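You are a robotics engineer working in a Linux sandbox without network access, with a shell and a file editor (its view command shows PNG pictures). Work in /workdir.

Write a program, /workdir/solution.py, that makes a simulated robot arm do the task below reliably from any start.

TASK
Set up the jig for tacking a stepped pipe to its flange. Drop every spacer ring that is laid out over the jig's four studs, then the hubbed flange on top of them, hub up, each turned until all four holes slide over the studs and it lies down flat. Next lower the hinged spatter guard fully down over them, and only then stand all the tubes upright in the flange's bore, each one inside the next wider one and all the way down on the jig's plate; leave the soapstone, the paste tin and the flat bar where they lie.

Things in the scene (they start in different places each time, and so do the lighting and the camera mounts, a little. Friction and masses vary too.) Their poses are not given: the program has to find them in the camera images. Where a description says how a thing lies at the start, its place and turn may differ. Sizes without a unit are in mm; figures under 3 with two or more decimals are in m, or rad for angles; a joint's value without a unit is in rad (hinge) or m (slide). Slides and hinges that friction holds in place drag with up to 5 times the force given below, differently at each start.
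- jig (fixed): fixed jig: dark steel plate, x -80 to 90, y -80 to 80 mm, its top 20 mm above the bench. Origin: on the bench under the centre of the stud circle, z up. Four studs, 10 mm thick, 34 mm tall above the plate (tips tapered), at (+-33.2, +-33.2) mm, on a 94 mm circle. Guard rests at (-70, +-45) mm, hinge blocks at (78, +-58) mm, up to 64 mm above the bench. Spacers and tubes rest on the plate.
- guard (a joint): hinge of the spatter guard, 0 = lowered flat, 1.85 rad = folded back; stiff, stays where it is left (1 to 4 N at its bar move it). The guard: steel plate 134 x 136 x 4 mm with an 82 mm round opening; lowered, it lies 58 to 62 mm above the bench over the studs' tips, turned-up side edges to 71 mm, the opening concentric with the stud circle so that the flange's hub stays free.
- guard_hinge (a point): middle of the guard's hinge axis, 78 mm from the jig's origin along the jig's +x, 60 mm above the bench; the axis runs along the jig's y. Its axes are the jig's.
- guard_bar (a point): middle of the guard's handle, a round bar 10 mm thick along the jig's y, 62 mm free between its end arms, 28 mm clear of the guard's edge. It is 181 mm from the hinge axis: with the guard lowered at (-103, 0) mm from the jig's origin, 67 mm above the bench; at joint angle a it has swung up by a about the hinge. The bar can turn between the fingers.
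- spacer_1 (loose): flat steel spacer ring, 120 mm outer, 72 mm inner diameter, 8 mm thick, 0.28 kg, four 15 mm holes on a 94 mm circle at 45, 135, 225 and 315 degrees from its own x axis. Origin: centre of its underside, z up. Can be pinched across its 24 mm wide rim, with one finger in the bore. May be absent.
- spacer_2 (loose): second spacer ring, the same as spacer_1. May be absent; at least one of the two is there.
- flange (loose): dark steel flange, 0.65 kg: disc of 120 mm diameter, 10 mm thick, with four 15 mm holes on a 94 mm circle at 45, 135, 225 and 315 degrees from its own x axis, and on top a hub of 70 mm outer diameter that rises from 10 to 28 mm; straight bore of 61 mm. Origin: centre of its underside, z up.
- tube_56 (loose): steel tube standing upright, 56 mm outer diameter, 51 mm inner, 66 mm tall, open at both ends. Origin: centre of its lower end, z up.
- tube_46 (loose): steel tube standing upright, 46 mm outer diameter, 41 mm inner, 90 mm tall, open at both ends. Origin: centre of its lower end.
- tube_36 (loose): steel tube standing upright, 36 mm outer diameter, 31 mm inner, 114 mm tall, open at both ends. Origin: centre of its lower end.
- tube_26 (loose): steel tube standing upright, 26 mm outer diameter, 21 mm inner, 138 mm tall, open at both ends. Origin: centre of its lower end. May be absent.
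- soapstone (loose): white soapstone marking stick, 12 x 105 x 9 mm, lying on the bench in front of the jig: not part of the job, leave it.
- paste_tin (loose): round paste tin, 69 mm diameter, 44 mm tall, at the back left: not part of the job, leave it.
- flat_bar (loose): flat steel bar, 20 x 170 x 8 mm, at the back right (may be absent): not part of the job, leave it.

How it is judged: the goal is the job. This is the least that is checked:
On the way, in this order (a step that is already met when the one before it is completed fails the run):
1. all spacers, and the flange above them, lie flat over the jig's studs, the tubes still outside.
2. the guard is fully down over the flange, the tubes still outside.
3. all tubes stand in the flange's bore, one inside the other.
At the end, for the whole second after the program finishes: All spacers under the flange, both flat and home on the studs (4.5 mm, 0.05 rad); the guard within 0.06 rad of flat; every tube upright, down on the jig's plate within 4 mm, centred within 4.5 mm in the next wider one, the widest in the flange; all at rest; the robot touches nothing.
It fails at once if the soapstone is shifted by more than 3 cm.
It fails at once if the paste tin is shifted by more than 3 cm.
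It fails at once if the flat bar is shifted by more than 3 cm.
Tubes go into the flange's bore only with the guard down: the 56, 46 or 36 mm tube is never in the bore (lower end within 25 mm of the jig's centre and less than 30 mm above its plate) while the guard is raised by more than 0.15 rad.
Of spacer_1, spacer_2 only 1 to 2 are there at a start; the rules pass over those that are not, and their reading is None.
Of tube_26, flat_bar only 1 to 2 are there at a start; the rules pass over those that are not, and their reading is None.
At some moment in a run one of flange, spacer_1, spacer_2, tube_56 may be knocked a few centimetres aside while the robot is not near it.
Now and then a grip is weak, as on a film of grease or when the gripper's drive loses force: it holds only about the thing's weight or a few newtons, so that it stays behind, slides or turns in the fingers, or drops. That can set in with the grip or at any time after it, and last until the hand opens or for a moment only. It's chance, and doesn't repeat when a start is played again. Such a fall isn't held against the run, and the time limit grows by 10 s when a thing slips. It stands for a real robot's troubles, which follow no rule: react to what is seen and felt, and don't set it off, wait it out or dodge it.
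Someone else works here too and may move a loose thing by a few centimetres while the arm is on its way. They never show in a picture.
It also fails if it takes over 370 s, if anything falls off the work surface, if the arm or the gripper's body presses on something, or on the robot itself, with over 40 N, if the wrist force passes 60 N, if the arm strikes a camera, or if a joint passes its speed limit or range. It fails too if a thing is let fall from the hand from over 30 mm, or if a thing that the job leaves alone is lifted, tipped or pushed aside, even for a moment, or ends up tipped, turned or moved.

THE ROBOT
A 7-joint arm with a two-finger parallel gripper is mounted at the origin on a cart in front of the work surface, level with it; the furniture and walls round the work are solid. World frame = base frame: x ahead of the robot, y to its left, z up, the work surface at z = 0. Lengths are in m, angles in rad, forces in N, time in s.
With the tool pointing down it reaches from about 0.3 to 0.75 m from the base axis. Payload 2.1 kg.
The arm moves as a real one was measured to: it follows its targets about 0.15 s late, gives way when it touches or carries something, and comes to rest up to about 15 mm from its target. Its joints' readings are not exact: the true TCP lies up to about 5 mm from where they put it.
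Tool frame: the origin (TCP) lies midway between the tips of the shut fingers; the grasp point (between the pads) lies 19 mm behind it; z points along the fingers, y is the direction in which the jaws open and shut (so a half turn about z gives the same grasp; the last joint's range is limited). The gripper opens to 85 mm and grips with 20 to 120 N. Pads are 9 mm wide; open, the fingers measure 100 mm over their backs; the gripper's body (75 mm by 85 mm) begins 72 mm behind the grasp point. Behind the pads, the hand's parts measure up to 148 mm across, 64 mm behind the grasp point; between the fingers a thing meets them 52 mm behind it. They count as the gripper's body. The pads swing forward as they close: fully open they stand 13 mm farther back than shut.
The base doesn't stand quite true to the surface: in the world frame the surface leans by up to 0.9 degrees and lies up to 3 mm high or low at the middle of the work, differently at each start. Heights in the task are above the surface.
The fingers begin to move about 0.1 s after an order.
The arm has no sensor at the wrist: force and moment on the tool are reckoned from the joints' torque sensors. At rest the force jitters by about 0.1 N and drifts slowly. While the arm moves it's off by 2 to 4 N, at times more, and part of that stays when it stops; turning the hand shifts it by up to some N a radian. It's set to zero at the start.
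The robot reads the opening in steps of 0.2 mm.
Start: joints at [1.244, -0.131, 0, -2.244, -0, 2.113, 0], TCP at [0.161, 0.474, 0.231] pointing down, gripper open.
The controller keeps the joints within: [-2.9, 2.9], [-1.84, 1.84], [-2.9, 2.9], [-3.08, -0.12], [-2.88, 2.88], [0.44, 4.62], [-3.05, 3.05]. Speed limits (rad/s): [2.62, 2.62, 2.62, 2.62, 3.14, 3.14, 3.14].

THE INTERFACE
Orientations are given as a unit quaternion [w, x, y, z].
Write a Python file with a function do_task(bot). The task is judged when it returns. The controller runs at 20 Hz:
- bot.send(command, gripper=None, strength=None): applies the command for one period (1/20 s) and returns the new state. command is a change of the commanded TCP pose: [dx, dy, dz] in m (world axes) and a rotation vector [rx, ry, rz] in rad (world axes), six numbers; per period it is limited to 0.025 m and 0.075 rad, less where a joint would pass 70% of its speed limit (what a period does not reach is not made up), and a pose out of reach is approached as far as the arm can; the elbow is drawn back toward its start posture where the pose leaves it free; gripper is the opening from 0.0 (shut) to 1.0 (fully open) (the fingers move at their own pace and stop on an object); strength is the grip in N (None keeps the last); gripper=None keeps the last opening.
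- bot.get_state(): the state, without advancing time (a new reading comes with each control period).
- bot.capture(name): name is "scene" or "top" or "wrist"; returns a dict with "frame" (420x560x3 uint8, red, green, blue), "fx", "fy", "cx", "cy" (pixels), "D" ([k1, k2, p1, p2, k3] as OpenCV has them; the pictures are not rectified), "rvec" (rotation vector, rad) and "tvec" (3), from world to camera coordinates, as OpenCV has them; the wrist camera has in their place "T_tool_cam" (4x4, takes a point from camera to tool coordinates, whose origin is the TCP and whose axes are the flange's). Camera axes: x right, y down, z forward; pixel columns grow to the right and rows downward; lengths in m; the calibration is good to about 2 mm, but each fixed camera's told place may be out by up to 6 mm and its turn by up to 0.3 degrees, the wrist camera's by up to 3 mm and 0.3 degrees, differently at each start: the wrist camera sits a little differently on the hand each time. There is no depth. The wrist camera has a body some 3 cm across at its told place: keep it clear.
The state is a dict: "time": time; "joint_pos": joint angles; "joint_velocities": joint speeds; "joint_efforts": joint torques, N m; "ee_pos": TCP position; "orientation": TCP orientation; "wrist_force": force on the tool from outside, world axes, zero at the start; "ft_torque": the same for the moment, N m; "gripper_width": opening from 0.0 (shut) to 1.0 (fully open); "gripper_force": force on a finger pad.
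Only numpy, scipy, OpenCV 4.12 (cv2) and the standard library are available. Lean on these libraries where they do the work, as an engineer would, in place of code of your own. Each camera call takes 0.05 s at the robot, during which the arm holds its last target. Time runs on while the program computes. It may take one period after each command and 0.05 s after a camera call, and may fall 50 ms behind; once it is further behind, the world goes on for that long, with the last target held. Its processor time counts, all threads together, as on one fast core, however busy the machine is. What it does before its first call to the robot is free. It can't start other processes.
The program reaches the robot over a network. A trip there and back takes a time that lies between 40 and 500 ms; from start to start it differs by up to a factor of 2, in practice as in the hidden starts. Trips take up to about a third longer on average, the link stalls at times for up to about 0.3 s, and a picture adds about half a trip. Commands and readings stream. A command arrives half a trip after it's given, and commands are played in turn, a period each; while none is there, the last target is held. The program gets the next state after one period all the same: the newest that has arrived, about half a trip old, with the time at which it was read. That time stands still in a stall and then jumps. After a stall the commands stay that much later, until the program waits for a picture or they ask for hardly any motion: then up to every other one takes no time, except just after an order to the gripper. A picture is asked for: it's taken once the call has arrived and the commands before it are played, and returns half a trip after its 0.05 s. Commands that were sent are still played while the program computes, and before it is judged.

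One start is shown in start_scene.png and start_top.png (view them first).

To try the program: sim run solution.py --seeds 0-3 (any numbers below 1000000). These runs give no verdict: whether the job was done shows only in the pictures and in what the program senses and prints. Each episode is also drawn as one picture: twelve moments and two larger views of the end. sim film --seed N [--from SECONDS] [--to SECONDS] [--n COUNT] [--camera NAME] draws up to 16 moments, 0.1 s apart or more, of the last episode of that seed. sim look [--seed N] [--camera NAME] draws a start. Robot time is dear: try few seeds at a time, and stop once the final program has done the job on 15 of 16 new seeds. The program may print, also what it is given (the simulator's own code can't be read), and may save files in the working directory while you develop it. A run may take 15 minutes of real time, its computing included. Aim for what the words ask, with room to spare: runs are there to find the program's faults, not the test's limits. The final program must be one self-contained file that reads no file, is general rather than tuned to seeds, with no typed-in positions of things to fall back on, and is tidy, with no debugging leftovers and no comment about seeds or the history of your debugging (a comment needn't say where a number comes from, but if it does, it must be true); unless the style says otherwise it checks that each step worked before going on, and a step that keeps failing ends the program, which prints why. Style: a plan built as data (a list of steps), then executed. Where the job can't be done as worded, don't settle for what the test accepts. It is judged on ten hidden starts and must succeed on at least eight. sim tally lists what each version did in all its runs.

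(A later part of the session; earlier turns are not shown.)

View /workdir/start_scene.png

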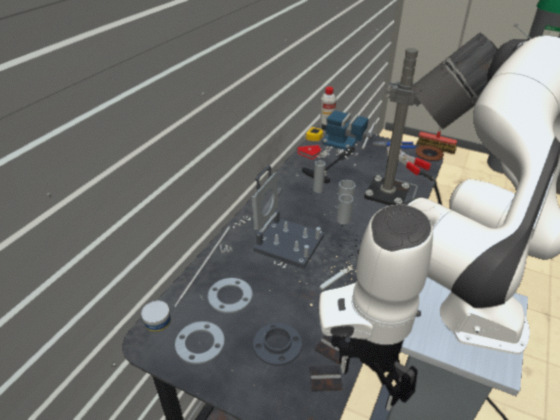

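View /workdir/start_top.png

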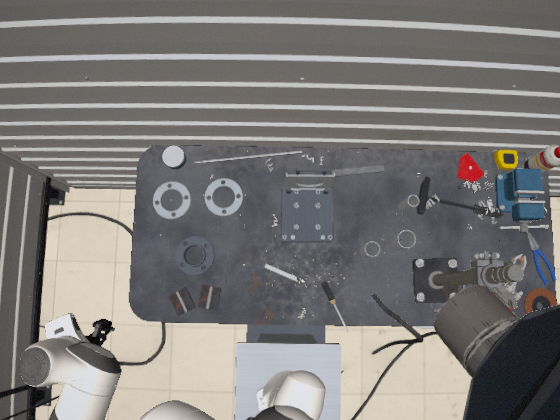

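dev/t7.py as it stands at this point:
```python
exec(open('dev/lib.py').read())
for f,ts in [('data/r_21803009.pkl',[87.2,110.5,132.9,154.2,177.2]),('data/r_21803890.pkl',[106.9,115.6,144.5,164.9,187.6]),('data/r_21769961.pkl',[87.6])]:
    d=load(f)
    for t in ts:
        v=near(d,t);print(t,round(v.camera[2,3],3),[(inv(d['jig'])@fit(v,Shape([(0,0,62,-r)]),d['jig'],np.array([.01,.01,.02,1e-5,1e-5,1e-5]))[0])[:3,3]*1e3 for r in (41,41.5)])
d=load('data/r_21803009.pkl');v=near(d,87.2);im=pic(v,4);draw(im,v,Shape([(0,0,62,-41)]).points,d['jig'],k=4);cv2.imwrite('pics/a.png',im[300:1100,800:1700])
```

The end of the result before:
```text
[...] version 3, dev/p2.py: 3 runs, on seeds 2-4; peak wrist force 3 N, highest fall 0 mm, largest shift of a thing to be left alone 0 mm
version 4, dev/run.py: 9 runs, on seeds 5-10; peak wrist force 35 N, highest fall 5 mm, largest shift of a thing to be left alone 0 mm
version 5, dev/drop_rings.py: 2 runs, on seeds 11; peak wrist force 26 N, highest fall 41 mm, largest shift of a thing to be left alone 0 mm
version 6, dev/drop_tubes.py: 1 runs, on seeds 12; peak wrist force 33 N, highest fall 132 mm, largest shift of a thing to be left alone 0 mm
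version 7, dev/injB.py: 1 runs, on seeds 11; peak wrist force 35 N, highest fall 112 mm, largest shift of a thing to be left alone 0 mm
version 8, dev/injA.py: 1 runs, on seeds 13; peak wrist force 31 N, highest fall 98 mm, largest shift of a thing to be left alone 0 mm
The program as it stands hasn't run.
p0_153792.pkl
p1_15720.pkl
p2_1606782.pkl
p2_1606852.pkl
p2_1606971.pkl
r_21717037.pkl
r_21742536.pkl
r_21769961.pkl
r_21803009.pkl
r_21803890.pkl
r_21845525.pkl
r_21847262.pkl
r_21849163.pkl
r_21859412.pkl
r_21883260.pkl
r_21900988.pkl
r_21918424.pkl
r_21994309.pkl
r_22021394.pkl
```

```bash
cd /workdir && sed -n '/def angle_held/,$p' dev/src.py; cat dev/injB.py | tail -1; ls -la pics | tail -20; nproc
```

View /workdir/start_scene.png

```text
    def angle_held(self):
        bar = (inv(self.jig @ HINGE) @ self.arm.pose @ shift(z=self.tip_error - 15 * MM))[:3, 3]
        flat = (inv(HINGE) @ BAR)[:3, 3]
        return np.arctan2(bar[2], -bar[0]) - np.arctan2(flat[2], -flat[0])

    def lower_guard(self):
        arm = self.arm
        arm.jaws = 38 * MM
        self.travel(self.on_bar(self.guard) @ shift(z=-55 * MM))
        arm.creep(self.on_bar(self.guard), 0.04, 2.5 * MM)
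        arm.set_jaws(0.0)
        DBG('bar', arm.opening, self.angle_held())
        angle, rest, drags = self.guard, arm.force, [0.0]
        while angle > -0.35 and 2 * MM < arm.opening < 14 * MM:
            angle -= PERIOD * np.interp(angle, [0.05, 0.35], [0.14, 0.55])
            arm.step(self.on_bar(angle))
            reached, push = self.angle_held(), norm(arm.force - rest)
            if reached > 0.15:
                drags.append(push)
            if push > 34 or reached < -0.13 or (reached < 0.1 and push > np.median(drags[-12:]) + 8):
                break
        arm.wait_still()
        DBG('swept', angle, self.angle_held(), np.median(drags[-12:]), arm.force - rest)
        arm.move(arm.pose)
        arm.relax()
        self.guard = max(self.angle_held(), 0.0)
        arm.set_jaws(34 * MM)
        arm.move(arm.goal @ shift(z=-50 * MM), speed=0.15)
        arm.jaws = FULL_OPENING
        view = self.view_from(self.over_jig(-0.03, -0.02, 0.14 if self.guard < 0.2 else SURVEY_HEIGHT, -90))
        self.guard = guard_angle([view], self.jig)
        DBG('guard', self.guard)
        if self.guard > 0.035:
            raise Failure(f"it is still up by {self.guard:.2f} rad")

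    def withdraw(self):
        self.arm.move(raised(self.arm.goal, 50 * MM))
        self.arm.wait_still()


# ---------------------------------------------------------------- the plan

@dataclass
class Step:
    title: str
    action: Callable
    arguments: tuple = ()
    tries: int = 6


def plan_for(job):
    """The steps for what the survey has found."""
    flange, = job.all_of(HUBBED_FLANGE)
    tubes = [tube for kind in PIPES for tube in job.all_of(kind)]
    return ([Step(f"{ring.kind.name} onto the studs", job.stack, (ring,)) for ring in job.all_of(SPACER_RING) + [flange]]
            + [Step("guard down", job.lower_guard)]
            + [Step(f"{tube.kind.name} into {outer.kind.name}", job.nest, (tube, outer))
               for tube, outer in zip(tubes, [flange] + tubes)]
            + [Step("withdraw", job.withdraw)])


def execute(job, steps):
    """Runs the steps in turn, each until it has worked. Returns whether all did."""
    for step in steps:
        for _ in range(step.tries):
            try:
                step.action(*step.arguments)
                job.say(f"{step.title}: done")
                break
            except Failure as failure:
                job.say(f"{step.title}: {failure}")
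        else:
            job.say(f"stopping: '{step.title}' failed {step.tries} times")
            return False
    return True


def do_task(bot):
    job = Job(bot)
    if execute(job, [Step("survey", job.survey, tries=2)]):
        execute(job, plan_for(job))
PLAN={'spacer':[('z',.075,.0005)],'tube_46':[('dist',.08,.003)],'tube_26':[('z',.155,.003)]}
-rw-r--r-- 1 agent agent 808726 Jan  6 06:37 film_7_5.png
-rw-r--r-- 1 agent agent 796258 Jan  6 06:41 film_8_5.png
-rw-r--r-- 1 agent agent 345074 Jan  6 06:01 look_1.png
-rw-r--r-- 1 agent agent 357551 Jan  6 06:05 look_10.png
-rw-r--r-- 1 agent agent 359278 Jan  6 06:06 look_11.png
-rw-r--r-- 1 agent agent 356312 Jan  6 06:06 look_12.png
-rw-r--r-- 1 agent agent 348389 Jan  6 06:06 look_13.png
-rw-r--r-- 1 agent agent 351022 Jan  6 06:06 look_14.png
-rw-r--r-- 1 agent agent 362642 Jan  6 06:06 look_15.png
-rw-r--r-- 1 agent agent 351186 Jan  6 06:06 look_16.png
-rw-r--r-- 1 agent agent 350123 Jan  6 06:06 look_17.png
-rw-r--r-- 1 agent agent 353848 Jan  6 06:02 look_2.png
-rw-r--r-- 1 agent agent 360284 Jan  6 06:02 look_3.png
-rw-r--r-- 1 agent agent 255742 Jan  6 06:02 look_4.png
-rw-r--r-- 1 agent agent 350794 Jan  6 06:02 look_5.png
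-rw-r--r-- 1 agent agent 353195 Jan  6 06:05 look_6.png
-rw-r--r-- 1 agent agent 356704 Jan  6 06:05 look_7.png
-rw-r--r-- 1 agent agent 359649 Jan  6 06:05 look_8.png
-rw-r--r-- 1 agent agent 353462 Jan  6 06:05 look_9.png
-rw-r--r-- 1 agent agent 394732 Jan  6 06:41 part_0_5.png
4
```

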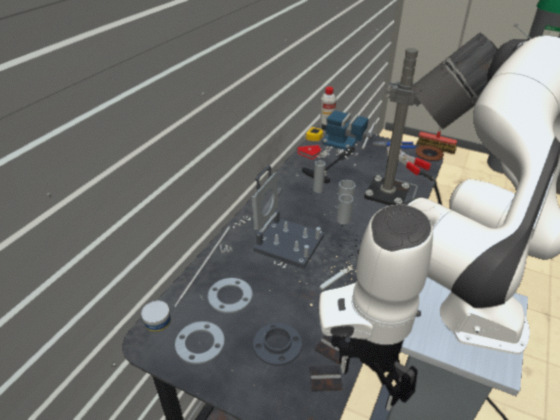

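```bash
cd /workdir && cat > dev/t1.py <<'E'
exec(open('dev/lib.py').read())
for f in sorted(glob.glob('data/r_2*.pkl'))[3:]:
    d=pickle.load(open(f,'rb'));L=d['log'];T=np.array([l[0]['time'] for l in L]);out=[]
    for n,c,s in d['pics'][3:]:
        if s['gripper_width']>.97:
            i=np.searchsorted(T,s['time'])-1;e=difference(L[i][1],kinematics(s['joint_pos']+JOINT_OFFSETS)[0])
            out.append('%.0f/%.0f'%(norm(e[:3])*1e3,norm(e[3:])*1e3))
    print(f,round(T[-1]),' '.join(out))
E
python3 dev/t1.py; ls *.log dev/*.log 2>/dev/null; ls /tmp/bash_jobs.*/ | wc -l; grep -l "INJECT" /tmp/bash_jobs.*/*/stdout
```

```text
data/r_21803009.pkl 179 3/27 2/10 2/10 5/3 3/2 5/5 1/8 3/9 2/3 9/12 6/6 8/12 9/17 5/12 6/6 5/20
data/r_21803890.pkl 189 2/11 2/10 2/12 6/6 3/3 5/9 4/12 3/9 4/21 7/8 9/8 7/6 9/15 7/4 8/7 7/11 7/20 5/17
data/r_21845525.pkl 210 2/12 2/10 2/12 4/12 3/3 6/8 3/16 3/9 2/12 4/13 4/3 5/9 2/7 3/10 4/19 6/32 7/14 5/20 8/13 9/18 4/7 5/18
data/r_21847262.pkl 197 2/11 2/10 2/12 5/3 3/3 5/11 2/8 3/9 6/21 12/27 9/8 4/4 8/11 9/13 7/13 8/8 5/17
data/r_21849163.pkl 211 2/11 2/10 2/11 5/7 3/5 5/9 2/11 3/9 6/26 7/11 8/17 9/11 7/12 9/12 7/16 4/22 6/7 8/13
data/r_21859412.pkl 259 2/13 2/10 2/12 4/10 2/7 5/4 7/21 3/9 5/22 11/10 9/10 10/14 6/7 11/22 10/23 5/32 7/12 8/8 7/13
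data/r_21883260.pkl 19 2/10 2/10 2/11 5/4 2/8 5/5
data/r_21900988.pkl 109 2/16 2/10 2/12 5/6 3/3 5/8 3/11 3/9 9/9 12/13 5/5 5/14 8/20 4/6 3/9 5/11 5/4 6/9
data/r_21918424.pkl 71 2/10 2/10 2/11 5/4 2/8 5/5 2/6 3/10 2/11 3/3 1/3 6/17 2/5 2/3 2/5
data/r_21994309.pkl 228 2/10 2/10 2/11 5/4 2/8 5/5 3/6 3/10 3/10 3/9 6/8 4/3 8/10 10/18 4/20 3/19 4/19 8/14 7/16 7/17 4/13 7/49 5/3 6/6 6/11 5/10
data/r_22021394.pkl 325 3/27 2/10 2/12 5/5 3/2 5/9 1/11 3/9 6/22 6/6 7/6 4/5 6/10 9/17 6/6 4/12 3/22 3/14 5/14 8/10 8/13 5/8 4/15 4/6 3/5 7/6 6/6 7/29 8/24 6/7 6/12 8/167 10/171 14/159 7/157 6/140 3/153 8/166 3/95
1
```

```bash
cd /workdir && ls /tmp/bash_jobs.*/ ; ls /tmp/*.log /tmp/*.txt *.txt dev/*.txt 2>/dev/null; cat > dev/t2.py <<'E'
exec(open('dev/lib.py').read())
for f in ['data/r_22021394.pkl','data/r_21994309.pkl','data/r_21859412.pkl']:
    d=load(f);print(f)
    for t,v in d['V'].items():
        p=inv(d['jig'])@v.tool
        if t>90 and v.free.mean()>0: print(t,p[:3,3]*1e3,round(yaw_of(p)/DEG),end=' | ')
    print()
E
python3 dev/t2.py
```

```text
6e024e9c29d8
o1.txt
o2.txt
out1.txt
data/r_22021394.pkl
91.6 [-41.4  -2.2  82.7] 90 | 99.1 [-39.3   2.8 106.9] 90 | 102.9 [-70.9 418.7 139.3] 90 | 106.4 [-70.1 477.9  31.2] -9 | 108.9 [-69.4 475.9   5.3] -9 | 110.5 [-69.4 476.7  30.3] -8 | 119.8 [ -1.4   4.4 241. ] -90 | 125.2 [  4.   -1.4 240.2] 90 | 129.5 [ -5.   27.4 241.6] 0 | 132.4 [-10.5  16.7  79.7] -4 | 135.1 [-5.3 22.8 54.5] -4 | 136.7 [ 4.1 25.6 80.4] -4 | 139.5 [ 3.2  2.3 86.7] -20 | 146.0 [  9.1  -2.6 118.3] -21 | 161.6 [-22.4 -20.4 142.4] -91 | 164.2 [  34.4 -317.3  202.6] -61 | 166.3 [  17.3 -287.9   75. ] -40 | 169.1 [  15.1 -286.    42.8] -40 | 170.5 [  23.8 -286.3   68. ] -40 | 174.8 [  2.    2.6 130.5] -45 | 182.0 [  7.8  -1.2 112.9] -45 | 184.7 [   9.3 -192.   202.5] -60 | 186.6 [  -6.7 -163.4   96.1] -40 | 189.4 [  -6.6 -163.8   67.5] -40 | 190.8 [   1.3 -162.2   92.3] -40 | 194.5 [  5.1   1.8 180. ] -44 | 202.4 [  8.7  -4.6 140.9] -45 | 204.6 [-110.6 -205.3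  202.9] -60 | 207.0 [-127.7 -179.2  124.1] -40 | 209.7 [-127.1 -178.5   92.2] -40 | 211.4 [-120.3 -178.   116.3] -40 | 217.3 [  3.8  -0.9 137.1] -90 | 218.2 [  3.9  -2.5 137.1] -90 | 220.0 [ 27.9 -27.1 205.2] -60 | 223.0 [ -1.4 -45.1 243.6] 0 | 237.2 [  9.7  -3.2 137.9] -91 | 238.6 [ 11.5  -2.9 137.7] -91 | 240.5 [-44.  -79.8 204.2] -60 | 243.9 [-12.2 -62.2 243.6] 0 | 258.1 [  0.3  -7.3 145.7] -84 | 259.4 [ -1.7 -11.5 144.1] -83 | 262.5 [-63.5 -78.4 210.6] -53 | 266.0 [-16.7 -65.  246.9] 5 | 269.5 [-26.1   4.7 301.5] 101 | 273.6 [  7.2 -49.8 243. ] 6 | 276.6 [ -10.6 -174.2  304.2] -78 | 278.8 [-119.1 -168.1  128.8] -34 | 281.6 [-113.5 -161.7   92. ] -38 | 283.2 [-104.2 -162.   117.2] -38 | 286.6 [ 10.1  -0.3 231.2] -45 | 297.4 [  6.4  -4.  165.5] -45 | 301.4 [ 109.  -367.3  199.5] -59 | 303.2 [  93.6 -342.1  154.3] -39 | 306.4 [  92.2 -342.9  118. ] -39 | 307.8 [  96.5 -347.3  143. ] -40 | 311.9 [  3.2  -7.4 277.5] -46 | 323.4 [  9.3  -4.2 187.4] -44 | 
data/r_21994309.pkl
90.4 [-22.9 -21.7 143. ] -91 | 92.7 [  76.2 -194.6  203. ] -61 | 95.0 [  58.7 -165.1   78.3] -35 | 97.9 [  57.1 -160.8   46.6] -35 | 99.5 [  66.3 -160.    71.6] -34 | 102.5 [  1.1   1.  126.8] -44 | 109.5 [  6.3  -4.7 119.9] -45 | 114.4 [ 169.2 -352.3  200. ] -60 | 116.9 [ 152.  -328.3  106.1] -35 | 119.8 [ 148.5 -327.1   74. ] -35 | 121.3 [ 156.  -330.3   99.2] -35 | 128.9 [  1.6  -1.3 138.1] -90 | 130.1 [  1.5   2.9 138.2] -90 | 131.9 [ 23.5 -26.5 205.9] -60 | 134.9 [-27.2  45.6 244.9] 0 | 138.5 [ 32.8  68.1 306.1] 100 | 143.0 [ 38.2 175.  241.3] 0 | 166.2 [ -5.9 370.3 196.6] -58 | 168.1 [-18.4 396.7 100.4] -34 | 171.1 [-16.6 395.2  72. ] -34 | 172.6 [-12.  401.4  96.9] -34 | 177.1 [  0.5   2.4 184.7] -45 | 185.4 [  5.8   4.8 144.2] -45 | 188.0 [  40.8 -317.1  201.3] -60 | 190.1 [  21.5 -284.2  130.9] -35 | 193.2 [  20.5 -287.1   95.2] -35 | 194.8 [  29.  -287.1  117.9] -34 | 198.6 [  2.5   1.6 228.7] -44 | 207.5 [  7.4  -5.2 168. ] -45 | 210.2 [ 155.9 -220.2  200.8] -60 | 212.1 [ 140.8 -192.4  155.9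] -35 | 215.0 [ 139.2 -191.   120.8] -35 | 216.6 [ 147.3 -188.7  144.6] -35 | 220.2 [  2.9  -0.4 279.8] -44 | 225.1 [  1.6  -1.8 164. ] -90 | 226.4 [  0.4  -1.9 155.8] -90 | 
data/r_21859412.pkl
93.2 [-39.2   3.3 107.1] 89 | 95.8 [-28.1 268.1 152.4] 89 | 98.4 [-31.5 236.7  30.5] 67 | 101.5 [-32.3 235.5   6.1] 67 | 103.2 [-27.1 235.5  32.8] 67 | 107.4 [ 5.5 -3.3 92.1] -21 | 114.8 [ 11.5   0.8 119.5] -21 | 134.3 [-30.8 -20.2 150.6] -91 | 136.9 [  26.4 -221.5  209.8] -61 | 139.3 [  10.  -191.7   78.7] -53 | 142.8 [  16.  -195.2   42.9] -52 | 144.4 [  27.4 -197.6   67.4] -52 | 147.8 [  7.6   2.  133.3] -45 | 158.3 [  8.7  -7.  119.7] -45 | 162.5 [  52.7 -395.2  203.1] -59 | 165.0 [  35.1 -368.   102.1] -52 | 168.0 [  33.9 -365.9   69.7] -52 | 169.8 [  41.2 -368.4   94.8] -51 | 174.2 [  4.4  -0.9 180.3] -44 | 175.2 [  4.4  -0.5 180.3] -44 | 183.9 [  55.  -390.7  203.2] -59 | 186.1 [  37.5 -365.2  102.5] -52 | 189.8 [  37.7 -367.7   69. ] -52 | 191.4 [  44.3 -370.4   94.6] -52 | 195.8 [  5.1  -0.8 179.9] -44 | 204.2 [ 10.6 -11.3 139.7] -45 | 208.0 [ -97.2 -342.7  201. ] -60 | 210.1 [-111.9 -307.3  120.6] -52 | 213.2 [-109.9 -306.9   92.9] -52 | 215.0 [-101.1 -307.9  118.4] -52 | 220.0 [  6.1   0.1 228.7] -45 | 229.1 [ 10.5 -12.3 166.2] -45 | 231.6 [ -62.4 -208.6  207.1] -60 | 234.0 [ -78.6 -179.9  150.4] -52 | 238.5 [ -74.8 -180.7  115.2] -52 | 240.2 [ -69.2 -179.5  143.3] -52 | 244.4 [  7.3  -6.4 280. ] -45 | 257.3 [  7.4 -13.4 193. ] -45 |
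```

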